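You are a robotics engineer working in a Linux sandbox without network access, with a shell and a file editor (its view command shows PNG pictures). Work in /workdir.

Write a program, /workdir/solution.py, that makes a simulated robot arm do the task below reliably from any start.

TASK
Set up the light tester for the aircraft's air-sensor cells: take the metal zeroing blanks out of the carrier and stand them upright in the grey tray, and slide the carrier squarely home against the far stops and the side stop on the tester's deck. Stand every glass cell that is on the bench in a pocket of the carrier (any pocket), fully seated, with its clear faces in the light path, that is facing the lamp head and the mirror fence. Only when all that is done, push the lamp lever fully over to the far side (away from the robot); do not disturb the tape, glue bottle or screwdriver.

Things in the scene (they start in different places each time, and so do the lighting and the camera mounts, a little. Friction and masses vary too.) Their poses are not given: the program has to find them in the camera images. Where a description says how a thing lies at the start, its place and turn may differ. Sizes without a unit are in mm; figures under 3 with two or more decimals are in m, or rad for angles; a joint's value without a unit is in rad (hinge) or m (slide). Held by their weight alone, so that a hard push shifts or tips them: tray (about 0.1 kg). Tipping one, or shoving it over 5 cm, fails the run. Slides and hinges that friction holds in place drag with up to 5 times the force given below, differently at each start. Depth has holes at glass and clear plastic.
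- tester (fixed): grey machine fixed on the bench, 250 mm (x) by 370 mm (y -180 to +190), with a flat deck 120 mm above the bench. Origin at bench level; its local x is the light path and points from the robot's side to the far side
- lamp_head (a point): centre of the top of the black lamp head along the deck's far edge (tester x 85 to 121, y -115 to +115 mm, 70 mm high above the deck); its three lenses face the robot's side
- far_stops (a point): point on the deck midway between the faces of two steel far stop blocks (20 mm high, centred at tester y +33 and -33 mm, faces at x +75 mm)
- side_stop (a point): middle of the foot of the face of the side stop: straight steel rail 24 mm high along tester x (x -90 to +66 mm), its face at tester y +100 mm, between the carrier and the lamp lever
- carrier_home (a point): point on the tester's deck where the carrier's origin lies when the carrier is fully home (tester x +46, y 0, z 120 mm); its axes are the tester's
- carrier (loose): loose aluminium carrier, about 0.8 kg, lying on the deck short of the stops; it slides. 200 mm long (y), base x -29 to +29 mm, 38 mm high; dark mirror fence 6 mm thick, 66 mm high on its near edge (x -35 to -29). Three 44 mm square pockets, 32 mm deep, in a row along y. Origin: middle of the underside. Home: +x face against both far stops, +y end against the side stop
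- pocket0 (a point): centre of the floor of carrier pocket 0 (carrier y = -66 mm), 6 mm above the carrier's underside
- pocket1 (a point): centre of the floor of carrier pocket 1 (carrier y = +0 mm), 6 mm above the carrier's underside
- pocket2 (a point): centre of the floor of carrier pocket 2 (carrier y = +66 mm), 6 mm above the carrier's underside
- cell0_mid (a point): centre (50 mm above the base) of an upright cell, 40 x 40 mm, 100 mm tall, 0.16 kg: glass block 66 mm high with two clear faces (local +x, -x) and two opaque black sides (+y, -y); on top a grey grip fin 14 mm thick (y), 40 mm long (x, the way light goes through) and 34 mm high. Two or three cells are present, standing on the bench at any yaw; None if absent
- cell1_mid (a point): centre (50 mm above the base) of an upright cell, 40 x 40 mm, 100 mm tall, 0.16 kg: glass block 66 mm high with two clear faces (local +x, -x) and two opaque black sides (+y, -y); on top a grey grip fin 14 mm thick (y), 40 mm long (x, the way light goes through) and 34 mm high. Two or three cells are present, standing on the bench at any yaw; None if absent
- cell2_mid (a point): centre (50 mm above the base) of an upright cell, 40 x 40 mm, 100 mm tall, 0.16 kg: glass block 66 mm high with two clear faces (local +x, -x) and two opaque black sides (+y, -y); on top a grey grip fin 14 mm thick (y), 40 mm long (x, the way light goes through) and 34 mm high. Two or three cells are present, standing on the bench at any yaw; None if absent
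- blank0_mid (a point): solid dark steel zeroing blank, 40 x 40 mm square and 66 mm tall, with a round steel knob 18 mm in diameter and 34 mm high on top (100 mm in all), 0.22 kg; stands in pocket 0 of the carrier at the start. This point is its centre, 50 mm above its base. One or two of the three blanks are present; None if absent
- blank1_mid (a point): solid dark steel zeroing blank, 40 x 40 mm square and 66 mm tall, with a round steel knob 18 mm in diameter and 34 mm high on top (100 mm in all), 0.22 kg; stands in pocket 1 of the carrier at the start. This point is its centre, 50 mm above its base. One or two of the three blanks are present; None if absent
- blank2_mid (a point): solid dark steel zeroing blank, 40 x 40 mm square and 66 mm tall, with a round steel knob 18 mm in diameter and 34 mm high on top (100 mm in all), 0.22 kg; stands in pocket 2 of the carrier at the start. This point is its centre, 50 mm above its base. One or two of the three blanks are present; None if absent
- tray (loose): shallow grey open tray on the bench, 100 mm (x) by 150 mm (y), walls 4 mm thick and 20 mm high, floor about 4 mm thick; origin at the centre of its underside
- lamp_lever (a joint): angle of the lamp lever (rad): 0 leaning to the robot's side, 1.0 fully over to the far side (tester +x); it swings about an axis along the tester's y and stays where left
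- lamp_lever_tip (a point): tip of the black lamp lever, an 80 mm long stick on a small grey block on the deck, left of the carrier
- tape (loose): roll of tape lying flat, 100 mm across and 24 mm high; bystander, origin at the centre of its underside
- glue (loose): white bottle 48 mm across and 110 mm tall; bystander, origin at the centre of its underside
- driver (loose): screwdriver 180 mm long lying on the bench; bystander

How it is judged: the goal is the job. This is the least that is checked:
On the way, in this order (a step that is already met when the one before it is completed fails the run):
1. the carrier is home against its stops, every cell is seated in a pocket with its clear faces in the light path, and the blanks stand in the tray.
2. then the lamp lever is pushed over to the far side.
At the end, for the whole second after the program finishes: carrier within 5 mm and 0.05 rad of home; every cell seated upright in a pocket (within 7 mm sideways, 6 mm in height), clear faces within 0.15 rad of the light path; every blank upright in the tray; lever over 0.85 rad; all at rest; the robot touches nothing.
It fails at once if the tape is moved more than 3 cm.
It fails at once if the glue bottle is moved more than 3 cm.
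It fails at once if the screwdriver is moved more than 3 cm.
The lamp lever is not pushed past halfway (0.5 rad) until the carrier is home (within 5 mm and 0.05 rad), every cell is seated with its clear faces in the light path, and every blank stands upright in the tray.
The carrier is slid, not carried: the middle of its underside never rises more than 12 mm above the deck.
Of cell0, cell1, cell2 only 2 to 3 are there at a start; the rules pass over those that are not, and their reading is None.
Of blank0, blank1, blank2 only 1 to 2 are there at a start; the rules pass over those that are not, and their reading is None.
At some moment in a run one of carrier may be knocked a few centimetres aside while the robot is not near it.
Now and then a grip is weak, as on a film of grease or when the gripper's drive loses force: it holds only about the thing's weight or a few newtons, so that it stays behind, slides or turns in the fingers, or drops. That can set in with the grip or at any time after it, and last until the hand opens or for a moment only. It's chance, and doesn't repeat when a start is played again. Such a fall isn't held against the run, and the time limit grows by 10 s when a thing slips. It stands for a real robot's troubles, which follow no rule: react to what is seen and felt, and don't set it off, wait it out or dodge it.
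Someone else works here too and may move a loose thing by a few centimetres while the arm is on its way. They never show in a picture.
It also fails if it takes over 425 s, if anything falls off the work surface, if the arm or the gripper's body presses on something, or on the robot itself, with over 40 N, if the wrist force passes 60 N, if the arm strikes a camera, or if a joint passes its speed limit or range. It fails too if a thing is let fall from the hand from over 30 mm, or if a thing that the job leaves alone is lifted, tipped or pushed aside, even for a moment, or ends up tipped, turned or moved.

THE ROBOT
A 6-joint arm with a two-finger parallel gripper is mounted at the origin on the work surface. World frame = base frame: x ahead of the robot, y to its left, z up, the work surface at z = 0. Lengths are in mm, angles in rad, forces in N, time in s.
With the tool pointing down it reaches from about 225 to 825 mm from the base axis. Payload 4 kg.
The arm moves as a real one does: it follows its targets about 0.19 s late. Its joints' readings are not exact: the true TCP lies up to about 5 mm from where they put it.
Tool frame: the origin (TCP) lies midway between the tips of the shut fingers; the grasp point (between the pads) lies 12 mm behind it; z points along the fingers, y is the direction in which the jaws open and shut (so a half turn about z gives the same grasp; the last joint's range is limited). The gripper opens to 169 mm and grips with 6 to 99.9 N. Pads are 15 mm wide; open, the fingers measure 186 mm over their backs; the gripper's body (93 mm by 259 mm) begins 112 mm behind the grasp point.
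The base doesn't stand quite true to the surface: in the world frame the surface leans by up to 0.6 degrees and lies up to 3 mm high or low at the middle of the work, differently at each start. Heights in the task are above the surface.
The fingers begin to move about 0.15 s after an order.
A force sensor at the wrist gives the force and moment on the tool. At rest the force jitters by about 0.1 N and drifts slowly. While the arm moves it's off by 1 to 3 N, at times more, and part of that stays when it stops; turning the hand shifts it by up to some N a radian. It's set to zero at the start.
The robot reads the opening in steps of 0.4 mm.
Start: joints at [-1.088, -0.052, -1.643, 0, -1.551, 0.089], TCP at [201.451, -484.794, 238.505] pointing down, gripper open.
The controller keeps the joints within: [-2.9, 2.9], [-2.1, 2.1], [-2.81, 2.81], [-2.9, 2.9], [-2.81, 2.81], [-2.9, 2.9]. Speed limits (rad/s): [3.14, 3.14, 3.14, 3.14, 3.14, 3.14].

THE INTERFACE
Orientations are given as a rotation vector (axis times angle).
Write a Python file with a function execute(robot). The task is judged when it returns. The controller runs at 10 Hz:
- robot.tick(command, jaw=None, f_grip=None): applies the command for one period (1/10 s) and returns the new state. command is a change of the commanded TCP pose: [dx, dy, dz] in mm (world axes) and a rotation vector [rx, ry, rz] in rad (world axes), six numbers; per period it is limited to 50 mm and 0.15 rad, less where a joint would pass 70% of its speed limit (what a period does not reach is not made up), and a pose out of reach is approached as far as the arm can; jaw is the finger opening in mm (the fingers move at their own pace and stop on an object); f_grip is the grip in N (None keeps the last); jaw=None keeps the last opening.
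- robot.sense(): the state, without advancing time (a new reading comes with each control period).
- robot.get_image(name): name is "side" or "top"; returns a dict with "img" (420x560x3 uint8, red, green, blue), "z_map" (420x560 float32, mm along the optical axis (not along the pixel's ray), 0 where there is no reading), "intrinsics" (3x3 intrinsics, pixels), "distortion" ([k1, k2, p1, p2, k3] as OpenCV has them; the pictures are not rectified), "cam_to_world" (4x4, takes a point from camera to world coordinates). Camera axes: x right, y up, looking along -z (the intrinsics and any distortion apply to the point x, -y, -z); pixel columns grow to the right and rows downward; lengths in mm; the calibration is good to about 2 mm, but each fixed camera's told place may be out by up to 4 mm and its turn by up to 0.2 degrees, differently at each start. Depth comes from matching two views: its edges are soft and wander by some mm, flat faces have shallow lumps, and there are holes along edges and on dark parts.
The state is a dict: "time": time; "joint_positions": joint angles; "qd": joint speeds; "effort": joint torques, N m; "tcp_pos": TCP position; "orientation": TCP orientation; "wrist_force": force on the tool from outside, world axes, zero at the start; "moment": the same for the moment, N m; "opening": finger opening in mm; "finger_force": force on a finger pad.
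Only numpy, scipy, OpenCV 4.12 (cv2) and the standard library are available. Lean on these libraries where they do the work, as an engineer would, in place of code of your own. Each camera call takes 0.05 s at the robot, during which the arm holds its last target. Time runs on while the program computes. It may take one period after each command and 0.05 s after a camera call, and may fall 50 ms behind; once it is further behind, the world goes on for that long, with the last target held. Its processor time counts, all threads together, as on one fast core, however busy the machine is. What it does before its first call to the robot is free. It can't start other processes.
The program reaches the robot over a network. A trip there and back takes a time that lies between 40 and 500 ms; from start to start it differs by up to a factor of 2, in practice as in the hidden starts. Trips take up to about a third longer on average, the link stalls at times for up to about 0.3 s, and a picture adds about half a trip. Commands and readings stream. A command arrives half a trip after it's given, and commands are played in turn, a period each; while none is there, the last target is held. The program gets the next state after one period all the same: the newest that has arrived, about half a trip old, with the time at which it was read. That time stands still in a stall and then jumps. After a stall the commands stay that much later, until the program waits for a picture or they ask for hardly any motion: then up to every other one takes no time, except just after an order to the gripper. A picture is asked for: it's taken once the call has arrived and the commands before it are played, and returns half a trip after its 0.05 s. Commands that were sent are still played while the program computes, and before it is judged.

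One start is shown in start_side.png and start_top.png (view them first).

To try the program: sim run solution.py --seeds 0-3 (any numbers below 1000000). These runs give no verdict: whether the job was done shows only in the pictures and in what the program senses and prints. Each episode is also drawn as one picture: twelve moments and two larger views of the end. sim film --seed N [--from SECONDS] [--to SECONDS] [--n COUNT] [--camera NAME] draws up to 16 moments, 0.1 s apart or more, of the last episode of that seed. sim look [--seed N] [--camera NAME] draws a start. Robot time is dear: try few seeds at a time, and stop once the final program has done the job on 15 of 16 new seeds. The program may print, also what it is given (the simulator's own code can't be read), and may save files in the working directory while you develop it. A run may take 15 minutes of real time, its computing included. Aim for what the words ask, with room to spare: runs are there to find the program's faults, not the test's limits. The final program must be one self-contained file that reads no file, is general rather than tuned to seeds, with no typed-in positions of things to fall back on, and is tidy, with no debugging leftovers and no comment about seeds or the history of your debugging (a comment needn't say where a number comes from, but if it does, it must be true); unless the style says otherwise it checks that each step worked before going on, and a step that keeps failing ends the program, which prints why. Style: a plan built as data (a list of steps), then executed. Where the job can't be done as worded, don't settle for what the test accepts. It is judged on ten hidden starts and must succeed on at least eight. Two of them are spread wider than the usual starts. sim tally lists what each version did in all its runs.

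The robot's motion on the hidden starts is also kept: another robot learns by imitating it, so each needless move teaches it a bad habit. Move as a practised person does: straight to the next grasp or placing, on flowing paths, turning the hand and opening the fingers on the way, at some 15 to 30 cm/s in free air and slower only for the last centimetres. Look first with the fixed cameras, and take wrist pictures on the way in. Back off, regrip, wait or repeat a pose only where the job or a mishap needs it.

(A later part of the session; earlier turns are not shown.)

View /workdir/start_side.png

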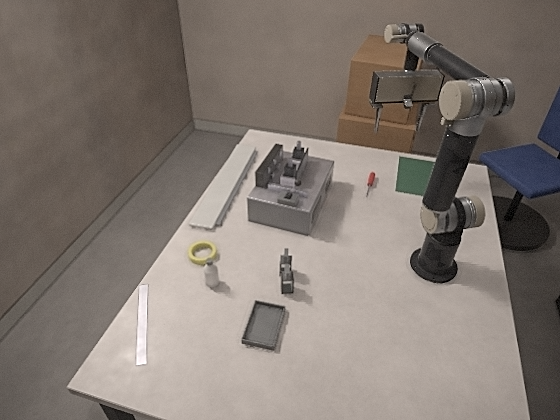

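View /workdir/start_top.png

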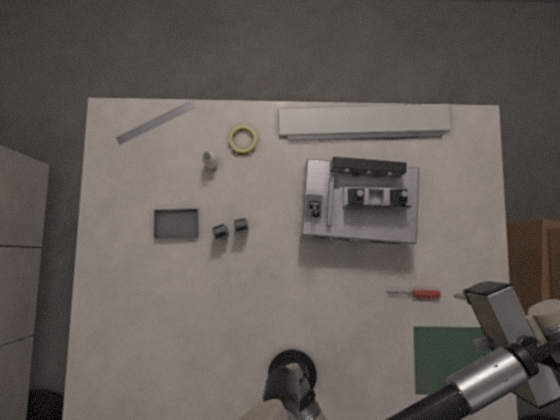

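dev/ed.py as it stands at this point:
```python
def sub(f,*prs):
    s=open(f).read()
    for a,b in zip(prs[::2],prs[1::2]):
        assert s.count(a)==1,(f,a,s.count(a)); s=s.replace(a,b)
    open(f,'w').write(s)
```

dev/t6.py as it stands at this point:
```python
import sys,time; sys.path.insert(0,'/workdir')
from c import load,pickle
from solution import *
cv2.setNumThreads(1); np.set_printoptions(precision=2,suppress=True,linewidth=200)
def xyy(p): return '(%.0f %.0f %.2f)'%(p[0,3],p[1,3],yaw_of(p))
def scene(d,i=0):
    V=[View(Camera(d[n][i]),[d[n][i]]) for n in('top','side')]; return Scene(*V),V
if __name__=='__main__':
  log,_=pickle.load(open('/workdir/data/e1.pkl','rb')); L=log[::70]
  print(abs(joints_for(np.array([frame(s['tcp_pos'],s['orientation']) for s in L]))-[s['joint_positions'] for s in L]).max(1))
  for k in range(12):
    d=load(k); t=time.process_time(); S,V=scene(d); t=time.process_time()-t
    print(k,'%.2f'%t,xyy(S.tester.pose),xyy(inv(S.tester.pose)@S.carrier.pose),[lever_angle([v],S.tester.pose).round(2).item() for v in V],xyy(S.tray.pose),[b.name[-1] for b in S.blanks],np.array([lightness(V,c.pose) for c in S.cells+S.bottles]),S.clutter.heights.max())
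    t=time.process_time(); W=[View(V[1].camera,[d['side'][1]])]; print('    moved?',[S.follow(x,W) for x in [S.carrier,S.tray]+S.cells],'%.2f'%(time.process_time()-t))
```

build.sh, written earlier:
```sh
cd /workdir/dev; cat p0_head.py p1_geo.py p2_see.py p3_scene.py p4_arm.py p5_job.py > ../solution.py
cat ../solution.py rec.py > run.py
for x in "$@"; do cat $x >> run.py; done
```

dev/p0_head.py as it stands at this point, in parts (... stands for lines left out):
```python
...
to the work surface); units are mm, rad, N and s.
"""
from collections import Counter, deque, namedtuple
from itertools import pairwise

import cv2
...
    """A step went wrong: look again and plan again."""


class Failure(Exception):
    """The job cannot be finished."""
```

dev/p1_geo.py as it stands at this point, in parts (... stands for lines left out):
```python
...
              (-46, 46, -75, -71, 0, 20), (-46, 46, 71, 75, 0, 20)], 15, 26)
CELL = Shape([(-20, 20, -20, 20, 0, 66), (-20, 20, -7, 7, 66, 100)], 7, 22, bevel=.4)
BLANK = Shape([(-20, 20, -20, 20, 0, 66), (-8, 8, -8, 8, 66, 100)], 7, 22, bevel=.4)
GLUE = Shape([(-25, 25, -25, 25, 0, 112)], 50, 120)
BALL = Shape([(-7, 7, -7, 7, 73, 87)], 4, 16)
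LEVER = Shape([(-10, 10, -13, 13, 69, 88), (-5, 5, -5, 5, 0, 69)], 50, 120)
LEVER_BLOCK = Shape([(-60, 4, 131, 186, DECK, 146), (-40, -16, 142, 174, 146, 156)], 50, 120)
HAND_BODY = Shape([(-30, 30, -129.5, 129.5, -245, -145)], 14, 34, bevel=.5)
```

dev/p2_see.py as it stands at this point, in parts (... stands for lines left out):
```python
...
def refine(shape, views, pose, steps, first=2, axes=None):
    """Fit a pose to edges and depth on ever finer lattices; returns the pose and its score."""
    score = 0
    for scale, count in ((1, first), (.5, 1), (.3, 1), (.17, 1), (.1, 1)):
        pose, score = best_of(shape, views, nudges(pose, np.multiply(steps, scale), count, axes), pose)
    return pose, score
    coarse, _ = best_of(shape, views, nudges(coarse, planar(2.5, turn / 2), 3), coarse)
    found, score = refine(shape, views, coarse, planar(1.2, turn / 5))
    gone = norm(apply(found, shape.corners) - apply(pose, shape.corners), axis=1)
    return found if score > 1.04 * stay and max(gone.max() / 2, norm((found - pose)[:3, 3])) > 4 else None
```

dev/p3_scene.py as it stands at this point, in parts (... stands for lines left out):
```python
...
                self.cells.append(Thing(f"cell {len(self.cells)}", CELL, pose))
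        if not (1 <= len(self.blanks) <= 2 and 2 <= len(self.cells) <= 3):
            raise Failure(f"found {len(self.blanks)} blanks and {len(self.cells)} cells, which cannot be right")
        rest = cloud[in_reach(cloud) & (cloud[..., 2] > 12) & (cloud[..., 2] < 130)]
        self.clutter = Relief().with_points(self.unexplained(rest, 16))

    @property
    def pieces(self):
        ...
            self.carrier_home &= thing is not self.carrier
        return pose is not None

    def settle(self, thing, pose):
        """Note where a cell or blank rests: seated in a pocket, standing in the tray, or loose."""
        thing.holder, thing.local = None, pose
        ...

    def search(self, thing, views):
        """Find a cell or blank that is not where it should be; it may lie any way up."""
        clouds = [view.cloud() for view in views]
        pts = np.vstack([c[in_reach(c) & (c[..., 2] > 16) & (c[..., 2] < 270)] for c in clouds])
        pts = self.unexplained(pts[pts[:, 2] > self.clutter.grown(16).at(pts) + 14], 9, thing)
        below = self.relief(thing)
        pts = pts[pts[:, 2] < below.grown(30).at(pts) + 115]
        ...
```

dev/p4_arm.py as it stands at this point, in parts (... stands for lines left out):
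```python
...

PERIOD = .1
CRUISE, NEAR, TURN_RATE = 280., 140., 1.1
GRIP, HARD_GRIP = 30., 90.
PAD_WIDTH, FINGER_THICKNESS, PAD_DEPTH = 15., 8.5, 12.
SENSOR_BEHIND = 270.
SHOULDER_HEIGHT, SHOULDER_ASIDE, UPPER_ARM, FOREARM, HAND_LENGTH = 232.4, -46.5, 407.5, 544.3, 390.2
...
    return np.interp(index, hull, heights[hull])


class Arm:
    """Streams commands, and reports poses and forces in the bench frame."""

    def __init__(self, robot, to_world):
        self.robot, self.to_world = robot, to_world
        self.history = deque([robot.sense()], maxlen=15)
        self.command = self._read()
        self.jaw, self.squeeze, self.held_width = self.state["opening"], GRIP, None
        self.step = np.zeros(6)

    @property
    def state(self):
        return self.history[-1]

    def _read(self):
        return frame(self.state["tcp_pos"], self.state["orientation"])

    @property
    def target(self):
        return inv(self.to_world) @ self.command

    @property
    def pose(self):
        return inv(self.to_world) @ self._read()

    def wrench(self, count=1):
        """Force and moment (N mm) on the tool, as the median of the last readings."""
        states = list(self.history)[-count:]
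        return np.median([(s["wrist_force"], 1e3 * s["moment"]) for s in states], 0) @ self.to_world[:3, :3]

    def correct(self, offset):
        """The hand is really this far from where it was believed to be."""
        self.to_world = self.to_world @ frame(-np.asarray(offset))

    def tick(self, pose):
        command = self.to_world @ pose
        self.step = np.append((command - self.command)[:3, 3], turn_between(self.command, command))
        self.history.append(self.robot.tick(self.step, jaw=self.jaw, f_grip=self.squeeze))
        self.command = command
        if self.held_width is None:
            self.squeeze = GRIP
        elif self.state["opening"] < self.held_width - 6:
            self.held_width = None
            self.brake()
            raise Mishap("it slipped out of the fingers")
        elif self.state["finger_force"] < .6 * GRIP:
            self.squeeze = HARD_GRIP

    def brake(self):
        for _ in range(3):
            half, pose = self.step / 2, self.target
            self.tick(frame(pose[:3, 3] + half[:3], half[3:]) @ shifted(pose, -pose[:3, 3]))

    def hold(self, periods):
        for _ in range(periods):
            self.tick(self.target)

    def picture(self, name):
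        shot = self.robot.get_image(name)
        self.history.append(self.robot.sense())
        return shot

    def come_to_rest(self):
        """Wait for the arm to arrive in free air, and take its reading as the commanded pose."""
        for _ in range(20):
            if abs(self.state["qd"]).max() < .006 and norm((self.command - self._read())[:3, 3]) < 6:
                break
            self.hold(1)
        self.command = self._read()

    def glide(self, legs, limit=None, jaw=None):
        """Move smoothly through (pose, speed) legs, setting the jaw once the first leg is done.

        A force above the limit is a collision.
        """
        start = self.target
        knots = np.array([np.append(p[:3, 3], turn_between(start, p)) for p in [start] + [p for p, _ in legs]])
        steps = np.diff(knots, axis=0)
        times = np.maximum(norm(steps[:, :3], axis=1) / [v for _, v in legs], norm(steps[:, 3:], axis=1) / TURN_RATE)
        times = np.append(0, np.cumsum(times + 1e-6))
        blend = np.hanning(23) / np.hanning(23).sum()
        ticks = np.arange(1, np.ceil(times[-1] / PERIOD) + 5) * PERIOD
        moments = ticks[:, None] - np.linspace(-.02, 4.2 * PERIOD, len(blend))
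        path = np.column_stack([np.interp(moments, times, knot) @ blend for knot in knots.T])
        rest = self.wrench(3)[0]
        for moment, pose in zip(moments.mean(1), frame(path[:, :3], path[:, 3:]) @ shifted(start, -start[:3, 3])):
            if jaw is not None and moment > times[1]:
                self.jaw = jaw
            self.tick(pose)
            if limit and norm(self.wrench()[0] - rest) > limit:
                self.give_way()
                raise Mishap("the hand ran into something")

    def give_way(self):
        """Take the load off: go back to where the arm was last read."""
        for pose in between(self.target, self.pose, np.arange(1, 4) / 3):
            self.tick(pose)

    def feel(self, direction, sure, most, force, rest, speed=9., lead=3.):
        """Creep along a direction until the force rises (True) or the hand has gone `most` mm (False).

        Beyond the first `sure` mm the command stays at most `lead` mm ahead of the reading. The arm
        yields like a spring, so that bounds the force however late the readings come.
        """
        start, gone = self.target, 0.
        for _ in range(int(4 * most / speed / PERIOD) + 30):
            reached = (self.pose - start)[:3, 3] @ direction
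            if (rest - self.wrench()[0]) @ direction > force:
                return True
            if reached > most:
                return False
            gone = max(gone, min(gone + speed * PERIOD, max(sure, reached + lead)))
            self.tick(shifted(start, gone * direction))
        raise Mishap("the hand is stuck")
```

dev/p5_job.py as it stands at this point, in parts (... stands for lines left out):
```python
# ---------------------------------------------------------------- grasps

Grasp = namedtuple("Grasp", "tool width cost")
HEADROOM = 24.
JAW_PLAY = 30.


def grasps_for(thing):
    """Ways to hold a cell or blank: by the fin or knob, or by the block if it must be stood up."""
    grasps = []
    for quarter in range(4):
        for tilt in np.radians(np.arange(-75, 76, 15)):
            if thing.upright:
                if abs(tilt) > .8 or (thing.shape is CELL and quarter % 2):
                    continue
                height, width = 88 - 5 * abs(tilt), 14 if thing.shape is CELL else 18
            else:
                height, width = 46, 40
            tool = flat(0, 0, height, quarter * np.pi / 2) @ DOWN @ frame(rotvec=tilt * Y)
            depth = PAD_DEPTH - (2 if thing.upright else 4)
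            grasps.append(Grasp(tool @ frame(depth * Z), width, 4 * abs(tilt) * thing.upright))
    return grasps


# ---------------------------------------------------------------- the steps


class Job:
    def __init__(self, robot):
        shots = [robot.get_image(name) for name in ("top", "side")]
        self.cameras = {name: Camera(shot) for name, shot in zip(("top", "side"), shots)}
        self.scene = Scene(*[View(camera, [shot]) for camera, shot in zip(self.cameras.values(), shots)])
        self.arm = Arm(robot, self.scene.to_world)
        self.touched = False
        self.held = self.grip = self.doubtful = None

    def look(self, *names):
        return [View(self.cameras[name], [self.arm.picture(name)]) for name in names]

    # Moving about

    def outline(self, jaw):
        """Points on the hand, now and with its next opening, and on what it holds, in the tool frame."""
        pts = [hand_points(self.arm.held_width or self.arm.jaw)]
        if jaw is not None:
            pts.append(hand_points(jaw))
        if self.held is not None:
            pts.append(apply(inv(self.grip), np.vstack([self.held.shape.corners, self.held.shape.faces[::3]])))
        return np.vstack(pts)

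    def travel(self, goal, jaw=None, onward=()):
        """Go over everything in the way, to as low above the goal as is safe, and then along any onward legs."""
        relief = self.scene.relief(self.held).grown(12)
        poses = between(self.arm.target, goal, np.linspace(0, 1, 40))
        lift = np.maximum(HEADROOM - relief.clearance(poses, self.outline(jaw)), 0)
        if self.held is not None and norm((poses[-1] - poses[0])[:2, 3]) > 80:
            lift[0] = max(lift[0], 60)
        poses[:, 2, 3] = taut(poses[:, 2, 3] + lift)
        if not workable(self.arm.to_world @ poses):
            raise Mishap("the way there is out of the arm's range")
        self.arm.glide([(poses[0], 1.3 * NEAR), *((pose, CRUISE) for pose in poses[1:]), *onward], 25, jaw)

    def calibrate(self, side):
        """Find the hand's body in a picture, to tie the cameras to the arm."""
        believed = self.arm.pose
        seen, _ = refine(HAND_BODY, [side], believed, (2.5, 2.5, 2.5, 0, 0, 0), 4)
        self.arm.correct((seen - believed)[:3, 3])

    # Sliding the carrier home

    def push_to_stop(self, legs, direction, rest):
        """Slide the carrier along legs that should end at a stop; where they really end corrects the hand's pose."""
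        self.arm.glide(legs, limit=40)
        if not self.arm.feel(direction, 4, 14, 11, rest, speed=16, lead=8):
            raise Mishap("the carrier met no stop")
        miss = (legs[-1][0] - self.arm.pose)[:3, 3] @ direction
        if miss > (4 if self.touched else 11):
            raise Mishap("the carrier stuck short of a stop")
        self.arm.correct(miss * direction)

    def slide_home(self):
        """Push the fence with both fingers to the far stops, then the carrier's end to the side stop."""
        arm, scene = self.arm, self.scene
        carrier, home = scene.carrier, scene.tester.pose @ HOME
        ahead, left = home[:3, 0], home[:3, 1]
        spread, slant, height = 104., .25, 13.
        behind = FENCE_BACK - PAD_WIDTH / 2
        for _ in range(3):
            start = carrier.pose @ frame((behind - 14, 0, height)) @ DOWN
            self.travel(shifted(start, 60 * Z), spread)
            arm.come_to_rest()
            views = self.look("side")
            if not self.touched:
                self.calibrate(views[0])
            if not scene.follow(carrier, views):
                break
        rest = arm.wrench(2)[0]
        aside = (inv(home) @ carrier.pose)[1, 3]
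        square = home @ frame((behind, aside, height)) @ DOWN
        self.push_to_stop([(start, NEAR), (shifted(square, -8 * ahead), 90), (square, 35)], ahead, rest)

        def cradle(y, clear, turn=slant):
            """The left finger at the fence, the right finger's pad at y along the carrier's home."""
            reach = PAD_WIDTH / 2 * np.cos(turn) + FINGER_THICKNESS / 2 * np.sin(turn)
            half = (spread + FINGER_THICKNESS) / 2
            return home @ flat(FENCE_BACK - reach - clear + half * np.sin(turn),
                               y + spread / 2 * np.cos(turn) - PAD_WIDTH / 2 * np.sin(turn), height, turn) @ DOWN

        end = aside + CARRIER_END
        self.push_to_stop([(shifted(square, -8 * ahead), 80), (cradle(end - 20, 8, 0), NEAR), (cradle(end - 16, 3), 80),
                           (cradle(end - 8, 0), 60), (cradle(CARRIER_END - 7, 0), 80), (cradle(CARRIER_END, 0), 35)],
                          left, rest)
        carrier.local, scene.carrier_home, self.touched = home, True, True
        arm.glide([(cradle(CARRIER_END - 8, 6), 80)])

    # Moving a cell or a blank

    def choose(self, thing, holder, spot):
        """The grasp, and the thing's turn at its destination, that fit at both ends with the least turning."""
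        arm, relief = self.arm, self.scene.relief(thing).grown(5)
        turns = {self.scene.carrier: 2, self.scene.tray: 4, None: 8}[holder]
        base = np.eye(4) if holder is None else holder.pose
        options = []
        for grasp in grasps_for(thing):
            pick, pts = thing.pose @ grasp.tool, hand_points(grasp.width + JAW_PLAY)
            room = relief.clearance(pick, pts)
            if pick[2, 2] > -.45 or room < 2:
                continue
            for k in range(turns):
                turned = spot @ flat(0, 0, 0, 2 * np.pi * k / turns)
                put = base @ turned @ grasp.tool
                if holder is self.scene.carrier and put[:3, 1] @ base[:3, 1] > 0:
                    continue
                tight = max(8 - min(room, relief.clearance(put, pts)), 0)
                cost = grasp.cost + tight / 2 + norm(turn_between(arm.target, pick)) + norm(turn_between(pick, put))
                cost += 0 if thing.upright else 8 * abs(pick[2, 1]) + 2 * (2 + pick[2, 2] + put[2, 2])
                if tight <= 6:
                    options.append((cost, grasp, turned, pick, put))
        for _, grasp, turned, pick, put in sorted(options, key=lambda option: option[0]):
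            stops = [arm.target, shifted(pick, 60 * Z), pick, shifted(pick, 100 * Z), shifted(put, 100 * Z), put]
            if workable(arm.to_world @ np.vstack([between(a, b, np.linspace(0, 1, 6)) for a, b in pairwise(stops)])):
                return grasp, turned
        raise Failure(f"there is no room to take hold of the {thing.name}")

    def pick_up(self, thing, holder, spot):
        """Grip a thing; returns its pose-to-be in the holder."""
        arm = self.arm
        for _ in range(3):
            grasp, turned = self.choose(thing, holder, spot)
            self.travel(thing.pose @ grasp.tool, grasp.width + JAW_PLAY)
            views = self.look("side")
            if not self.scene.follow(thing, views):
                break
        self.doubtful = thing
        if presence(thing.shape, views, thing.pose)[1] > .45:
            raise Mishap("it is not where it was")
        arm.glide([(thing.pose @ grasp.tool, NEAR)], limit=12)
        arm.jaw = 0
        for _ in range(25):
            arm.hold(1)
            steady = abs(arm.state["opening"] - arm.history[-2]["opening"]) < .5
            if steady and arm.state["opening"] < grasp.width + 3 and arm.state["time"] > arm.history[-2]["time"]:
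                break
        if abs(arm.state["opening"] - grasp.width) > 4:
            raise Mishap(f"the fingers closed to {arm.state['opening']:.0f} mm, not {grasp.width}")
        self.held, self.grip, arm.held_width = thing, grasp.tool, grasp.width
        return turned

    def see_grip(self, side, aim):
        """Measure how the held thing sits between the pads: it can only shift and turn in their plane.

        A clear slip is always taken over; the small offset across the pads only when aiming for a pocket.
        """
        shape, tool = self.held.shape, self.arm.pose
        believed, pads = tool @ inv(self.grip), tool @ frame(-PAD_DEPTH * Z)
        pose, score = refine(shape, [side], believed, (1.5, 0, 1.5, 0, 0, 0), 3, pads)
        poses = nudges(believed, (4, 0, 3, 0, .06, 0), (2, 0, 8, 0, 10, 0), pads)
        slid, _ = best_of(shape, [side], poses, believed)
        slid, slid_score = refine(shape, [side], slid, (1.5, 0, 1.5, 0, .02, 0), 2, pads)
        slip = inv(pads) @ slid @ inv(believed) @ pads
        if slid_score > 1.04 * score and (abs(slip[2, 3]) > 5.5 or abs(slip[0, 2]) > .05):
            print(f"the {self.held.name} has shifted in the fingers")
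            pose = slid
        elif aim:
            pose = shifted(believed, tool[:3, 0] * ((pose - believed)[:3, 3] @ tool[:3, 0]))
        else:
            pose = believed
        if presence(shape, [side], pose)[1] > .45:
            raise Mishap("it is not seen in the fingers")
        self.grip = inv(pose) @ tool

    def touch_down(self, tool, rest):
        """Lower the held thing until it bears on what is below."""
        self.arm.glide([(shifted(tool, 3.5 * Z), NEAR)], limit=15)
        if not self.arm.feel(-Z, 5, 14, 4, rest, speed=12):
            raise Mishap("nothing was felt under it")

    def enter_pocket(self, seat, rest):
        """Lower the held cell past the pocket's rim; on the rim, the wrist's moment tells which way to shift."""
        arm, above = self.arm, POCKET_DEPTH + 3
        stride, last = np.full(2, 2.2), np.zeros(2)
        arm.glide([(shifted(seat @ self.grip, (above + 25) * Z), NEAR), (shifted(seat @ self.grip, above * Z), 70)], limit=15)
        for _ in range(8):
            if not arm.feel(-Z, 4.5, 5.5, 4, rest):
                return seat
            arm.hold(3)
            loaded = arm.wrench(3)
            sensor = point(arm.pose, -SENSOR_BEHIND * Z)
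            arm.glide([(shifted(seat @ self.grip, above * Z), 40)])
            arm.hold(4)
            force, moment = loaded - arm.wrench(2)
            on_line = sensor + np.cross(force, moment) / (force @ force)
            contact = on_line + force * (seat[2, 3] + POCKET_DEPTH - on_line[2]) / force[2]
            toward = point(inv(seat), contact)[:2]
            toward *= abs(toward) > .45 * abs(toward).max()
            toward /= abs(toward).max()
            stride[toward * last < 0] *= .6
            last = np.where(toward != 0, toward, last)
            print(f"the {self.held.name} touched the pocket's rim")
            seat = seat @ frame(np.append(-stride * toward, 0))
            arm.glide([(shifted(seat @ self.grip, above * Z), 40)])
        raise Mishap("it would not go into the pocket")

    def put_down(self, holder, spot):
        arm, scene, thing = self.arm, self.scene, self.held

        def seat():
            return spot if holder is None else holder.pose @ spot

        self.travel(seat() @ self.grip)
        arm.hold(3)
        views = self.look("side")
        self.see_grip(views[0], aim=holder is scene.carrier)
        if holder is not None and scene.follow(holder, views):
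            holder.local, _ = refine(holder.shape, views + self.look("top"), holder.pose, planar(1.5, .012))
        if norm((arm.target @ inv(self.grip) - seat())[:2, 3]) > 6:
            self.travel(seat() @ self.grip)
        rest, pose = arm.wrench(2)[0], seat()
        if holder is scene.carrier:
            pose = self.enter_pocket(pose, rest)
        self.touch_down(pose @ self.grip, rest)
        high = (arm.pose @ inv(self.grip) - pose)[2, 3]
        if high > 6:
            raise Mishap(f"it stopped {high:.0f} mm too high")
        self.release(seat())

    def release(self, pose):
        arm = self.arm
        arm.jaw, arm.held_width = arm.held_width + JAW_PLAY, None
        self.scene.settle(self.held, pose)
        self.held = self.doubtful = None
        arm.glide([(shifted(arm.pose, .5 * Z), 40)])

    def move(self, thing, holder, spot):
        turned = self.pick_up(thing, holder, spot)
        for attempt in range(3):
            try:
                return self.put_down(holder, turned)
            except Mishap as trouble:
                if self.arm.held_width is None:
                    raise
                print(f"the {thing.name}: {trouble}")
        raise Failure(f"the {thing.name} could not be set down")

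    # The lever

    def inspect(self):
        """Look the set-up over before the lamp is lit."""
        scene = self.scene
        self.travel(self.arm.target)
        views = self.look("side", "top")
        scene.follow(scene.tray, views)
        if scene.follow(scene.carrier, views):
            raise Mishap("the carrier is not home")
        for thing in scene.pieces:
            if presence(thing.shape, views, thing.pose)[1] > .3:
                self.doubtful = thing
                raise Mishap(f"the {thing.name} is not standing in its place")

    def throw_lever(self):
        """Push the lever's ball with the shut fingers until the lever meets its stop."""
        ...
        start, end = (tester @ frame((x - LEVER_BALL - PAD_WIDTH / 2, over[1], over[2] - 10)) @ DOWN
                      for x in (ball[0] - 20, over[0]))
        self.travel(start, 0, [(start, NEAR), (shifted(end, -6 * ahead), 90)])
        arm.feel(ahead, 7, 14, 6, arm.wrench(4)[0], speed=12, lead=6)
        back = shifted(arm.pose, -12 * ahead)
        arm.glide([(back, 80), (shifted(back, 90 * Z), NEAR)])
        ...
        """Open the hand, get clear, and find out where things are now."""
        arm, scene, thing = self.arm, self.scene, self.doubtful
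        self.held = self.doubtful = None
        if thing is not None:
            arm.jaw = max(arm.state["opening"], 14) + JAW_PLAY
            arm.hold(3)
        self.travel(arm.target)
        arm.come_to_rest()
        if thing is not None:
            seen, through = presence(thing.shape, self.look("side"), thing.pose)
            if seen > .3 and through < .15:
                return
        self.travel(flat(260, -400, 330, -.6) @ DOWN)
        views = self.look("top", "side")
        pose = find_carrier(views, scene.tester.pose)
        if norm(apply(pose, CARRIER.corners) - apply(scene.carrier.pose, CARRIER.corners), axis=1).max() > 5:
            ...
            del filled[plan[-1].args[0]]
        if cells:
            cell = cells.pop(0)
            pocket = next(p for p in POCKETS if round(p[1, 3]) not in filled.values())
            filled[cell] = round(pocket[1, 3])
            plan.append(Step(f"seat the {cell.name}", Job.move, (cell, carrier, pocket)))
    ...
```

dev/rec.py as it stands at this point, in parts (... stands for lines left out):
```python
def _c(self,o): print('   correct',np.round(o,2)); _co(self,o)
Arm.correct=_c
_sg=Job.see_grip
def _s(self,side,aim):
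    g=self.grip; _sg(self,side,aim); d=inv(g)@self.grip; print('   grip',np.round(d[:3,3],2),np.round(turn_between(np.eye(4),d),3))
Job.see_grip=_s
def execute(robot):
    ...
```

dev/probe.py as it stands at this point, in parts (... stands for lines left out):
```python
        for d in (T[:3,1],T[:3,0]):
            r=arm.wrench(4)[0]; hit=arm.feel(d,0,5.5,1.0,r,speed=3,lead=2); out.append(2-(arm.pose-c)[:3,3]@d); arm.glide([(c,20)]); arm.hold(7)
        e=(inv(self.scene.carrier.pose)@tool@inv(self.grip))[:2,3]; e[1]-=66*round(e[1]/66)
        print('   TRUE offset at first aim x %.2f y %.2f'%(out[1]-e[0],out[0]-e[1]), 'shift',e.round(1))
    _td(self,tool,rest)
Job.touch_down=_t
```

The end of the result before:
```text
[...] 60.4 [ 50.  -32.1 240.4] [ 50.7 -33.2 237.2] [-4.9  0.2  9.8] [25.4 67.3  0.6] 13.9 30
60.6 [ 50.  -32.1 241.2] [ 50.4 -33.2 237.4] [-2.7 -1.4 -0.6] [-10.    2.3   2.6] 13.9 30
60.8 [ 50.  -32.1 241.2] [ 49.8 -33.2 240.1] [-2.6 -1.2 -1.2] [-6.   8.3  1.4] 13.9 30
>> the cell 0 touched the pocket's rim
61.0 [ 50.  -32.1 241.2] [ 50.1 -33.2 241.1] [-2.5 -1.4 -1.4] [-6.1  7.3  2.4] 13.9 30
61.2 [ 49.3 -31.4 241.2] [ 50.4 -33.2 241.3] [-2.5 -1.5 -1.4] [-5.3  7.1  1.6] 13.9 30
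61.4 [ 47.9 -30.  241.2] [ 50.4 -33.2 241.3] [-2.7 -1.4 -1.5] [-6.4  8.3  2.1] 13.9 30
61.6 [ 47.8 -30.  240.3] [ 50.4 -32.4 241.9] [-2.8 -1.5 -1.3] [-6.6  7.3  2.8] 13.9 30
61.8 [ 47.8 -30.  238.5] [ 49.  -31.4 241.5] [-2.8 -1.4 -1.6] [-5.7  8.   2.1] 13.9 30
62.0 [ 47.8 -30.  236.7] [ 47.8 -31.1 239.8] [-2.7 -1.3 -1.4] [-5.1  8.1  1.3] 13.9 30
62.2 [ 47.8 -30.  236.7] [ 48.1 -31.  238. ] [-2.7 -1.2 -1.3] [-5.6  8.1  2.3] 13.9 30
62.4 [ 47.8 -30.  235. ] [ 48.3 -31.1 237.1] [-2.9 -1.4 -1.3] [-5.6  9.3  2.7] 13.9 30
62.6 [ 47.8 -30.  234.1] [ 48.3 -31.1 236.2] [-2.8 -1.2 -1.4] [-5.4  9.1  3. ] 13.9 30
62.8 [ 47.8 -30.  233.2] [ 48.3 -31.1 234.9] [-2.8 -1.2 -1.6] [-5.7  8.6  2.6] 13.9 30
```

```bash
cd /workdir/dev; python3 - <<'E'
from ed import sub
sub('p0_head.py','class Failure(','''class Collision(Mishap):
    """The hand, or what it holds, has met something."""


class Failure(''')
sub('p1_geo.py','GLUE = Shape([(-25, 25, -25, 25, 0, 112)], 50, 120)','GLUE = Shape([(-24, 24, -24, 24, 0, 72), (-20, 20, -20, 20, 72, 90), (-13, 13, -13, 13, 90, 112)], 50, 120)','-245, -145)]','-247, -147)]')
sub('p2_see.py','''    def _eye(''','''    def solid_points(self):
        """Points within the arm's reach, without the stray ones along depth edges."""
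        cloud = self.cloud()
        jump = cv2.morphologyEx(self.front, cv2.MORPH_GRADIENT, np.ones((3, 3)))
        return cloud[in_reach(cloud) & (jump < 32)]

    def _eye(''',
"max(gone.max() / 2, norm((found - pose)[:3, 3])) > 4","max(gone.max() / 2, norm((found - pose)[:3, 3])) > 7")
sub('p3_scene.py','''        rest = cloud[in_reach(cloud) & (cloud[..., 2] > 12) & (cloud[..., 2] < 130)]
        self.clutter = Relief().with_points(self.unexplained(rest, 16))
''','''        rest = top.solid_points()
        self.clutter = Relief().with_points(self.unexplained(rest[(rest[:, 2] > 14) & (rest[:, 2] < 130)], 16))
''','''        clouds = [view.cloud() for view in views]
        pts = np.vstack([c[in_reach(c) & (c[..., 2] > 16) & (c[..., 2] < 270)] for c in clouds])
''','''        pts = np.vstack([view.solid_points() for view in views])
        pts = pts[(pts[:, 2] > 16) & (pts[:, 2] < 270)]
''',
'''    def settle(self''','''    def glance(self, views, without=None):
        """Keep up with the cells that still stand on the bench."""
        for cell in self.cells:
            if cell.holder is None and cell is not without and presence(CELL, views, cell.pose)[1] > .3:
                self.follow(cell, views)

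    def settle(self''')
s=open('p4_arm.py').read()
s=s[:s.index('class Arm:')].replace('GRIP, HARD_GRIP = 30., 90.','GRIP = 16.')+'''class Arm:
    """Streams commands, and reports poses and forces in the bench frame."""

    def __init__(self, robot, to_world):
        self.robot, self.to_world = robot, to_world
        self.history = deque([robot.sense()], maxlen=5)
        self.command, self.step, self.rests = self._read(), np.zeros(6), 0
        self.jaw, self.held_width = self.state["opening"], None
        self.zero = np.zeros((2, 3))

    @property
    def state(self):
        return self.history[-1]

    def _read(self):
        return frame(self.state["tcp_pos"], self.state["orientation"])

    @property
    def target(self):
        return inv(self.to_world) @ self.command

    @property
    def pose(self):
        return inv(self.to_world) @ self._read()

    def wrench(self, count=1):
        """Force and moment (N mm) on the tool since the last tare, as the median of the last readings."""
        readings = [(s["wrist_force"], 1e3 * s["moment"]) for s in list(self.history)[-count:]]
        return np.median(readings, 0) @ self.to_world[:3, :3] - self.zero

    def tare(self, count=1):
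        self.zero = self.zero + self.wrench(count)

    def correct(self, offset):
        """The hand is really this far from where it was believed to be."""
        self.to_world = self.to_world @ frame(-np.asarray(offset))

    def tick(self, pose):
        command = self.to_world @ pose
        self.step = np.append((command - self.command)[:3, 3], turn_between(self.command, command))
        self.history.append(self.robot.tick(self.step, jaw=self.jaw, f_grip=GRIP))
        self.command = command
        if self.held_width and self.state["opening"] < self.held_width - 6:
            self.held_width = None
            self.brake()
            raise Mishap("it slipped out of the fingers")

    def hold(self, periods):
        for _ in range(periods):
            self.tick(self.target)

    def brake(self):
        for _ in range(3):
            half, pose = self.step / 2, self.target
            self.tick(frame(pose[:3, 3] + half[:3], half[3:]) @ shifted(pose, -pose[:3, 3]))

    def picture(self, name):
        shot = self.robot.get_image(name)
        self.history.append(self.robot.sense())
        return shot

    def anchor(self):
        """At rest in free air, the reading shows where the summed commands have really led."""
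        if abs(self.state["qd"]).max() < .01:
            self.rests = 1 if norm((self.command - self._read())[:3, 3]) > 2 else self.rests + 1
            self.command = between(self.command, self._read(), 1 / self.rests)

    def glide(self, legs, limit=None, jaw=None):
        """Move smoothly through (pose, speed) legs, setting the jaw once the first leg is done.

        A force above the limit is a collision.
        """
        start = self.target
        knots = np.array([np.append(p[:3, 3], turn_between(start, p)) for p in [start] + [p for p, _ in legs]])
        steps = np.diff(knots, axis=0)
        times = np.maximum(norm(steps[:, :3], axis=1) / [v for _, v in legs], norm(steps[:, 3:], axis=1) / TURN_RATE)
        times = np.append(0, np.cumsum(times + 1e-6))
        blend = np.hanning(23) / np.hanning(23).sum()
        ticks = np.arange(1, np.ceil(times[-1] / PERIOD) + 5) * PERIOD
        moments = ticks[:, None] - np.linspace(-.02, 4.2 * PERIOD, len(blend))
        path = np.column_stack([np.interp(moments, times, knot) @ blend for knot in knots.T])
        armed = False
        for moment, pose in zip(moments.mean(1), frame(path[:, :3], path[:, 3:]) @ shifted(start, -start[:3, 3])):
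            if jaw is not None and moment > times[1]:
                self.jaw = jaw
            self.tick(pose)
            if limit and norm(self.wrench()[0]) < limit:
                armed = True
            elif armed:
                self.give_way()
                raise Collision("the hand ran into something")

    def give_way(self):
        """Take the load off: go back to where the arm was last read."""
        for pose in between(self.target, self.pose, np.array([.6, 1])):
            self.tick(pose)
        self.hold(5)

    def feel(self, direction, sure, most, force, speed=9., lead=3.):
        """Creep along a direction until the force rises (True) or the hand has gone `most` mm (False).

        Beyond the first `sure` mm the command stays at most `lead` mm ahead of the reading. The arm
        yields like a spring, so that bounds the force however late the readings come.
        """
        start, gone = self.target, 0.
        for _ in range(int(4 * most / speed / PERIOD) + 30):
            reached = (self.pose - start)[:3, 3] @ direction
            if -self.wrench()[0] @ direction > force:
                return True
            if reached > most:
                return False
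            gone = max(gone, min(gone + speed * PERIOD, max(sure, reached + lead)))
            self.tick(shifted(start, gone * direction))
        raise Mishap("the hand is stuck")


'''
open('p4_arm.py','w').write(s)
s=open('p5_job.py').read()
s='''# ---------------------------------------------------------------- grasps

Grasp = namedtuple("Grasp", "tool width jaw cost")


def grasps_for(thing):
    """Ways to hold a cell or blank: by the fin or knob, or by the block if it must be stood up."""
    grasps = []
    for quarter, tilt, play in lattice(range(4), np.radians(np.arange(-75, 76, 15)), (30, 16)):
        if not thing.upright:
            height, depth, width, cost = 46, 8, 40, 0
        elif abs(tilt) < .8 and (thing.shape is BLANK or quarter % 2 == 0):
            height, depth, width, cost = 89, 10, 14 if thing.shape is CELL else 18, 4 * abs(tilt)
        else:
            continue
        tool = flat(0, 0, height, quarter * np.pi / 2) @ DOWN @ frame(rotvec=tilt * Y) @ frame(depth * Z)
        grasps.append(Grasp(tool, width, width + play, cost + (30 - play) / 20))
    return grasps


# ---------------------------------------------------------------- the steps

HEADROOM = 24.
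AIMING_HEIGHT = 145.
STANDBY = flat(260, -400, 330, -.6) @ DOWN


class Job:
    def __init__(self, robot):
        shots = [robot.get_image(name) for name in ("top", "side")]
        self.cameras = {name: Camera(shot) for name, shot in zip(("top", "side"), shots)}
        self.scene = Scene(*[View(camera, [shot]) for camera, shot in zip(self.cameras.values(), shots)])
        self.arm = Arm(robot, self.scene.to_world)
        self.calibrated = False
        self.held = self.grasp = self.grip = self.doubtful = None

    def look(self, *names, settle=0):
        """Take pictures with the hand in free air; `settle` periods first let it come to rest."""
        self.arm.hold(settle)
        views = [View(self.cameras[name], [self.arm.picture(name)]) for name in names]
        self.arm.tare()
        if settle:
            self.arm.anchor()
        self.scene.glance(views, self.held)
        return views

    def outline(self, jaw):
        """Points on the hand, now and with its next opening, and on what it holds, in the tool frame."""
        pts = [hand_points(self.arm.held_width or self.arm.jaw)]
        if jaw is not None:
            pts.append(hand_points(jaw))
        if self.held is not None:
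            pts.append(apply(inv(self.grip), np.vstack([self.held.shape.corners, self.held.shape.faces[::3]])))
        return np.vstack(pts)

    def travel(self, goal, jaw=None, onward=()):
        """Go over everything in the way, to as low above the goal as is safe, and then along any onward legs."""
        relief = self.scene.relief(self.held).grown(14)
        poses = between(self.arm.target, goal, np.linspace(0, 1, 40))
        lift = np.maximum(HEADROOM - relief.clearance(poses, self.outline(jaw)), 0)
        if self.held is not None and lift[0] > HEADROOM - 5:
            lift[0] = max(lift[0], 60)
        poses[:, 2, 3] = taut(poses[:, 2, 3] + lift)
        if not workable(self.arm.to_world @ poses):
            raise Mishap("the way there is out of the arm's range")
        self.arm.glide([(poses[0], 1.3 * NEAR), *((pose, CRUISE) for pose in poses[1:]), *onward], 25, jaw)

    # Sliding the carrier home

    def push_to_stop(self, legs, flush, direction):
        """Slide the carrier along legs and on to a stop, due at `flush`; where it is felt corrects the hand's pose."""
        arm, doubt = self.arm, 4 if self.calibrated else 16
        arm.glide(legs + [(shifted(flush, -10 * direction), 85), (shifted(flush, -doubt / 4 * direction), 35)], 40)
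        if not arm.feel(direction, 5, 18, 11, speed=18, lead=8):
            raise Mishap("the carrier met no stop")
        miss = (flush - arm.pose)[:3, 3] @ direction
        if miss > doubt:
            raise Mishap("the carrier stuck short of a stop")
        arm.correct(miss * direction)

    def slide_home(self):
        """Push the fence with both fingers to the far stops, then the carrier's end to the side stop."""
        arm, scene = self.arm, self.scene
        carrier, home = scene.carrier, scene.tester.pose @ HOME
        ahead, left = home[:3, 0], home[:3, 1]
        spread, slant, height = 104., .25, 15.
        behind = FENCE_BACK - PAD_WIDTH / 2
        for _ in range(3):
            in_home = inv(home) @ carrier.pose
            aside = min(in_home[1, 3], 0)
            start = carrier.pose @ frame((behind - 18, 0, height)) @ DOWN
            self.travel(shifted(start, 60 * Z), spread)
            side, = self.look("side", settle=4)
            if not scene.follow(carrier, [side]):
                break
        sighted = arm.to_world @ arm.pose
        square = home @ frame((behind, aside, height)) @ DOWN
        self.push_to_stop([(start, NEAR)], square, ahead)

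        def cradle(y, clear, turn=slant):
            """The left finger at the fence, the right finger's pad at y along the carrier's home."""
            reach = PAD_WIDTH / 2 * np.cos(turn) + FINGER_THICKNESS / 2 * np.sin(turn)
            half = (spread + FINGER_THICKNESS) / 2
            return home @ flat(FENCE_BACK - reach - clear + half * np.sin(turn),
                               y + spread / 2 * np.cos(turn) - PAD_CORNER * np.sin(turn), height, turn) @ DOWN

        end = aside + CARRIER_END
        self.push_to_stop([(shifted(square, -8 * ahead), 80), (cradle(end - 24, 8, 0), NEAR),
                           (cradle(end - 20, 3), 80), (cradle(end - 12, 0), 60)], cradle(CARRIER_END, 0), left)
        carrier.local, scene.carrier_home = home, True
        arm.glide([(cradle(CARRIER_END - 8, 6), 80)])
        if not self.calibrated:
            believed = inv(arm.to_world) @ sighted
            arm.correct((refine(HAND_BODY, [side], believed, (0, 0, 1.5, 0, 0, 0), 6)[0] - believed)[:3, 3])
            self.calibrated = True

    # Moving a cell or a blank

    def choose(self, thing, holder, spot):
        """The grasp, and the thing's turn at its destination, that fit at both ends with the least turning."""
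        arm, relief = self.arm, self.scene.relief(thing).grown(5)
        turns = {self.scene.carrier: 2, self.scene.tray: 4, None: 8}[holder]
        base = np.eye(4) if holder is None else holder.pose
        options = []
        for grasp in grasps_for(thing):
            pick, pts = thing.pose @ grasp.tool, hand_points(grasp.jaw)
            if pick[2, 2] > -.45 or (room := relief.clearance(pick, pts)) < 2:
                continue
            for k in range(turns):
                turned = spot @ flat(0, 0, 0, 2 * np.pi * k / turns)
                put = base @ turned @ grasp.tool
                if holder is self.scene.carrier and put[:3, 1] @ base[:3, 1] > 0:
                    continue
                tight = max(8 - min(room, relief.clearance(put, pts)), 0)
                cost = grasp.cost + tight / 2 + norm(turn_between(arm.target, pick)) + norm(turn_between(pick, put))
                cost += 0 if thing.upright else 8 * abs(pick[2, 1]) + 2 * (2 + pick[2, 2] + put[2, 2])
                if tight <= 6:
                    options.append((cost, grasp, turned, pick, put))
        for _, grasp, turned, pick, put in sorted(options, key=lambda option: option[0]):
            stops = [arm.target, shifted(pick, 60 * Z), pick, shifted(pick, 100 * Z), shifted(put, 100 * Z), put]
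            if workable(arm.to_world @ np.vstack([between(a, b, np.linspace(0, 1, 6)) for a, b in pairwise(stops)])):
                return grasp, turned
        raise Failure(f"there is no room to take hold of the {thing.name}")

    def pick_up(self, thing, holder, spot):
        """Grip a thing; returns its pose-to-be in the holder."""
        arm = self.arm
        for _ in range(3):
            grasp, turned = self.choose(thing, holder, spot)
            believed = thing.pose
            self.travel(believed @ grasp.tool, grasp.jaw)
            views = self.look("side")
            self.scene.follow(thing, views)
            if np.allclose(thing.pose, believed):
                break
        self.doubtful = thing
        if presence(thing.shape, views, thing.pose)[1] > .45:
            raise Mishap("it is not where it was")
        arm.glide([(thing.pose @ grasp.tool, NEAR)], limit=12)
        arm.jaw = 0
        for _ in range(20):
            arm.hold(1)
            if arm.state["opening"] < grasp.width + 3:
                break
        else:
            raise Mishap(f"the fingers closed only to {arm.state['opening']:.0f} mm")
        self.held, self.grasp, self.grip, arm.held_width = thing, grasp, grasp.tool, grasp.width
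        return turned

    def see_grip(self, side):
        """Measure how the held cell sits between the pads: it can only shift and turn in their plane."""
        tool = self.arm.pose
        believed, pads = tool @ inv(self.grip), tool @ frame(-PAD_DEPTH * Z)
        axes = believed @ frame(40 * Z)
        pose, score = refine(CELL, [side], believed, (1.5, 0, 1.5, 0, 0, 0), (5, 0, 2, 0, 0, 0), axes)
        slid, _ = best_of(CELL, [side], nudges(believed, (3, 0, 3, 0, .04, 0), (3, 0, 7, 0, 12, 0), pads), believed)
        slid, slid_score = refine(CELL, [side], slid, (1.5, 0, 1.5, 0, .02, 0), 2, slid @ frame(40 * Z))
        slip = inv(believed) @ slid
        if slid_score > 1.08 * score and (abs(slip[2, 3]) > 5.5 or abs(slip[0, 2]) > .05):
            print(f"the {self.held.name} has shifted in the fingers")
            pose = slid
        else:
            pose = believed @ frame(X * (inv(believed) @ pose)[0, 3])
        if presence(CELL, [side], pose)[1] > .45:
            raise Mishap("it is not seen in the fingers")
        self.grip = inv(pose) @ tool

    def touch_down(self, seat, speed, slack):
        """Lower the held thing until it bears on what is below, which may be up to `slack` mm early."""
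        arm = self.arm
        with suppress(Collision):
            arm.glide([(shifted(seat @ self.grip, 3.5 * Z), speed)], limit=6)
        if not arm.feel(-Z, 4.5, 16, TOUCH, speed=12):
            raise Mishap("nothing was felt under it")
        high = (arm.pose @ inv(self.grip) - seat)[2, 3]
        if high > slack:
            raise Mishap(f"it stopped {high:.0f} mm too high")

    def enter_pocket(self, seat):
        """Lower the held cell past the pocket's rim; on the rim, the wrist's moment tells which way to shift."""
        arm, above = self.arm, (POCKET_DEPTH + 3) * Z
        stride, last = np.full(2, 2.2), np.zeros(2)
        arm.glide([(shifted(seat @ self.grip, above + 25 * Z), 1.2 * NEAR), (shifted(seat @ self.grip, above), 60)], 15)
        for _ in range(10):
            depth = (arm.target - shifted(seat @ self.grip, above))[2, 3]
            if not arm.feel(-Z, 4.5 + depth, 5.5 + depth, TOUCH):
                return seat
            arm.hold(4)
            force, moment = arm.wrench(2)
            if force[2] < TOUCH:
                continue
            print(f"the {self.held.name} is on the pocket's rim")
            on_line = point(arm.pose, -SENSOR_BEHIND * Z) + np.cross(force, moment) / (force @ force)
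            contact = on_line + force * (seat[2, 3] + POCKET_DEPTH - on_line[2]) / force[2]
            toward = point(inv(seat), contact)[:2]
            toward *= abs(toward) > .45 * abs(toward).max()
            toward = np.sign(toward) * np.sqrt(abs(toward) / abs(toward).max())
            stride = np.where(toward * last < 0, np.maximum(.7 * stride, 1.4), stride)
            last = np.where(toward != 0, toward, last)
            lifted = shifted(seat @ self.grip, above + Z)
            seat = seat @ frame(np.append(-stride * toward, 0))
            arm.glide([(lifted, 40), (shifted(seat @ self.grip, above + Z), 10)])
        raise Mishap("it would not go into the pocket")

    def seat_cell(self, spot):
        scene, carrier = self.scene, self.scene.carrier
        self.travel(shifted(carrier.pose @ spot @ self.grip, AIMING_HEIGHT * Z))
        views = self.look("side", settle=3)
        self.see_grip(views[0])
        if scene.follow(carrier, views):
            carrier.local, _ = refine(CARRIER, views + self.look("top"), carrier.pose, planar(1.5, .012))
        aim = carrier.pose @ spot
        if norm((self.arm.target - aim @ self.grip)[:2, 3]) > 7 or norm(turn_between(self.arm.target, aim @ self.grip)) > .05:
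            self.arm.glide([(shifted(aim @ self.grip, AIMING_HEIGHT * Z), NEAR)], limit=15)
        seat = self.enter_pocket(aim)
        self.touch_down(seat, 70, slack=6)
        if norm((seat - aim)[:2, 3]) > 6:
            carrier.local, scene.carrier_home = seat @ inv(spot), False
        self.release(carrier.pose @ spot)

    def stand(self, holder, spot):
        """Stand the held thing in the tray or on the bench."""
        for _ in range(3):
            seat = spot if holder is None else holder.pose @ spot
            self.travel(seat @ self.grip)
            views = self.look("side", settle=2)
            if holder is None or not self.scene.follow(holder, views):
                break
        self.touch_down(seat, 90, slack=24)
        self.release(seat)

    def release(self, pose):
        arm = self.arm
        arm.jaw, arm.held_width = self.grasp.jaw, None
        self.scene.settle(self.held, pose)
        self.held = self.doubtful = None
        arm.glide([(shifted(arm.pose, .5 * Z), 40)])

    def move(self, thing, holder, spot):
        """Take a thing to its spot. A cell that will not go in is stood on the bench, to be gripped afresh."""
        turned = self.pick_up(thing, holder, spot)
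        for attempt in range(4):
            try:
                if holder is not self.scene.carrier:
                    return self.stand(holder, turned)
                if attempt < 2:
                    return self.seat_cell(turned)
                self.stand(None, free_spot(self.scene, thing) @ flat(0, 0, 0, yaw_of(holder.pose @ turned)))
                break
            except Mishap as trouble:
                if self.arm.held_width is None:
                    raise
                print(f"the {thing.name}: {trouble}")
        else:
            raise Failure(f"the {thing.name} could not be set down")
        self.doubtful = thing
        raise Mishap("it had to be stood on the bench")

'''+s[s.index('    # The lever'):]
open('p5_job.py','w').write(s)
sub('p4_arm.py','PAD_WIDTH, FINGER_THICKNESS, PAD_DEPTH = 15., 8.5, 12.','TOUCH = 2.5\nPAD_WIDTH, PAD_CORNER, FINGER_THICKNESS, PAD_DEPTH = 15., 5., 8.5, 12.')
sub('p0_head.py','from itertools','from contextlib import suppress\nfrom itertools')
sub('p5_job.py','arm.feel(ahead, 7, 14, 6, arm.wrench(4)[0], speed=12, lead=6)','arm.tare(4)\n        arm.feel(ahead, 7, 14, 6, speed=12, lead=6)',
'''        arm.come_to_rest()
        if thing is not None:
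            seen, through = presence(thing.shape, self.look("side"), thing.pose)
''','''        if thing is not None:
            views = self.look("side", settle=3)
            scene.follow(thing, views)
            seen, through = presence(thing.shape, views, thing.pose)
''','self.travel(flat(260, -400, 330, -.6) @ DOWN)','self.travel(STANDBY)','views = self.look("top", "side")','views = self.look("top", "side", settle=4)','max(arm.state["opening"], 14) + JAW_PLAY','max(arm.state["opening"] + 16, 40)',
'next(p for p in POCKETS if','next(p for p in POCKETS[::-1] if')
sub('p2_see.py','for scale, count in ((1, first)','for scale, count in ((1, first)')
sub('rec.py','def _s(self,side,aim):','def _s(self,side):','_sg(self,side,aim)','_sg(self,side)')
E
cat > probe.py <<'E'

_td=Job.touch_down
def _t(self,seat,speed,slack):
    arm=self.arm; tool=seat@self.grip
    if slack<10 and self.scene.carrier_home:
        c=shifted(tool,20*Z); arm.glide([(c,40)]); arm.hold(7); T=self.scene.tester.pose; out=[]; z=arm.zero
        for d in (T[:3,1],T[:3,0]):
            arm.tare(3); hit=arm.feel(d,0,5.5,1.0,speed=4,lead=2); out.append(2-(arm.pose-c)[:3,3]@d); arm.glide([(c,20)]); arm.hold(5)
        arm.zero=z; e=(inv(self.scene.carrier.pose)@seat)[:2,3]; e[1]-=66*round(e[1]/66)
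        print('   TRUE offset at first aim x %.2f y %.2f'%(out[1]-e[0],out[0]-e[1]), 'shift',e.round(1))
    _td(self,seat,speed,slack)
Job.touch_down=_t
E
sh build.sh probe.py; python3 t6.py | grep -v 'moved?' | cut -c1-150; cd ..; sim run dev/run.py --seeds 1-3
```

```text
[0. 0. 0. 0. 0. 0.]
0 0.65 (500 -89 -0.20) (13 -29 0.08) [0.05, 0.0] (324 397 -0.01) ['1', '2'] [0.44 0.48 0.43 0.95] 38.87182
1 0.66 (516 -40 0.03) (-8 -42 -0.10) [0.0, 0.15] (448 457 0.07) ['0'] [0.39 0.38 0.4  0.69] 45.55139
2 0.61 (583 -219 -0.16) (10 -36 -0.14) [0.25, 0.3] (368 369 0.01) ['0'] [0.46 0.42 0.81] 35.315918
3 0.61 (597 -132 -0.17) (9 -44 -0.09) [0.2, 0.28] (501 238 0.01) ['2'] [0.52 0.43 0.92] 32.65934
4 0.64 (546 -203 0.18) (-4 -45 -0.02) [0.1, 0.08] (316 395 -0.13) ['0'] [0.36 0.42 0.4  0.95] 32.626114
5 0.65 (559 -239 -0.05) (17 -33 -0.06) [0.15, 0.25] (377 440 -0.07) ['0', '1'] [0.44 0.37 0.35 0.89] 34.025192
6 0.63 (539 -131 -0.09) (-10 -44 -0.14) [0.1, 0.15] (499 249 0.09) ['0', '1'] [0.46 0.44 0.9 ] 33.224957
7 0.64 (524 -113 -0.10) (-1 -29 0.09) [0.15, 0.12] (409 232 -0.14) ['0', '2'] [0.39 0.44 0.41 0.67] 46.479977
8 0.60 (498 -126 0.11) (13 -42 -0.03) [0.15, 0.2] (422 224 -0.01) ['1', '2'] [0.55 0.46 0.86] 35.750103
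9 0.61 (622 -145 0.12) (10 -30 0.12) [0.18, 0.18] (440 330 -0.10) ['0'] [0.46 0.5  0.9 ] 45.752396
10 0.65 (534 -88 -0.19) (-7 -27 -0.11) [0.22, 0.28] (333 422 -0.09) ['2'] [0.48 0.52 0.42 0.91] 42.113564
11 0.60 (512 -75 -0.14) (6 -53 0.12) [0.25, 0.2] (318 363 -0.07) ['0', '2'] [0.59 0.62 0.97] 35.71808
seed 1: ran (95.09 s, 0.92 s of it while the program computed)
  peaks (forces smoothed over 0.04 s; joint_speed as a share of its limit): {'wrist_N': 22.7, 'joint_speed': 0.41}; upsets: ['carrier knocked at 46.5 s']
  printed:
      1.2 s: slide the carrier home
       correct [-0.44 -0.08 -0.  ]
       correct [-1.8   9.99  0.  ]
       correct [ 0.    0.   -3.75]
     10.2 s: stand the blank 0 in the tray
     20.2 s: seat the cell 1
       grip [-2.36 -0.   -0.  ] [-0.  0. -0.]
    the cell 1 is on the pocket's rim
    the cell 1 is on the pocket's rim
       TRUE offset at first aim x 1.10 y -0.43 shift [-4.4  0. ]
     45.2 s: seat the cell 2
       grip [-2.25 -0.    0.  ] [ 0. -0.  0.]
    the carrier has been moved by 41 mm
     59.3 s: slide the carrier home
       correct [-0.06 -0.01 -0.  ]
       correct [ 0.13 -0.7  -0.  ]
     67.6 s: seat the cell 0
       grip [-3.75 -0.    0.  ] [ 0.  0. -0.]
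       TRUE offset at first aim x 1.00 y 0.97 shift [0. 0.]
     86.1 s: inspect the set-up
     87.9 s: push the lamp lever over
    the lever stands at 1.00 rad
    done
    rec 36579
seed 2: ran (80.73 s, 1.01 s of it while the program computed)
  peaks (forces smoothed over 0.04 s; joint_speed as a share of its limit): {'wrist_N': 21.61, 'joint_speed': 0.37}; upsets: ['cell0 was moved 19 mm at 23.8 s', 'carrier knocked at 53.6 s']
  printed:
      1.0 s: slide the carrier home
       correct [ 7.55 -1.22  0.  ]
       correct [1.39 8.59 0.  ]
       correct [ 0.    0.   -0.85]
      9.4 s: stand the blank 0 in the tray
    mishap: it slipped out of the fingers
     15.1 s: stand the blank 0 in the tray
     23.9 s: seat the cell 1
    the cell 1 has been moved by 21 mm
    mishap: it slipped out of the fingers
     31.3 s: seat the cell 1
       grip [ 6.5 -0.   0. ] [ 0. -0. -0.]
    the cell 1 is on the pocket's rim
    the cell 1 is on the pocket's rim
       TRUE offset at first aim x 3.77 y 3.87 shift [-4.4 -2.2]
     52.3 s: seat the cell 0
       grip [-0.49 -0.    0.  ] [-0. -0.  0.]
    the cell 0 is on the pocket's rim
       TRUE offset at first aim x 1.47 y 2.87 shift [-1.7 -2.2]
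     72.6 s: inspect the set-up
     74.1 s: push the lamp lever over
    the lever stands at 1.02 rad
    done
    rec 36173
seed 3: ran (91.08 s, 0.93 s of it while the program computed)
  peaks (forces smoothed over 0.04 s; joint_speed as a share of its limit): {'wrist_N': 28.69, 'joint_speed': 0.53}; upsets: ['cell0 was moved 25 mm at 15.4 s', 'carrier knocked at 39.7 s']
  printed:
      0.9 s: slide the carrier home
       correct [0.64 0.02 0.  ]
       correct [-0.15  4.69  0.  ]
       correct [0.   0.   2.85]
      9.9 s: stand the blank 0 in the tray
     18.6 s: seat the cell 2
       grip [ 3.86  0.   -0.  ] [-0. -0. -0.]
    the cell 2 is on the pocket's rim
       TRUE offset at first aim x 2.11 y 0.45 shift [-2.2 -1.8]
     38.5 s: seat the cell 1
    the cell 1 has been moved by 24 mm
       grip [-0.64 -0.    0.  ] [-0.  0.  0.]
    the carrier has been moved by 39 mm
     51.6 s: slide the carrier home
       correct [0.07 0.   0.  ]
       correct [ 0.02 -0.52 -0.  ]
     59.2 s: seat the cell 0
    mishap: it slipped out of the fingers
     66.0 s: seat the cell 0
       grip [1.5 0.  0. ] [-0.  0.  0.]
       TRUE offset at first aim x 0.33 y -0.02 shift [0. 0.]
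     82.7 s: inspect the set-up
     84.2 s: push the lamp lever over
    the lever stands at 0.97 rad
    done
    rec 36382
seed 1 drawn, picture: /workdir/pics/film_23_1.png
seed 2 drawn, picture: /workdir/pics/film_23_2.png
seed 3 drawn, picture: /workdir/pics/film_23_3.png
3 run
```

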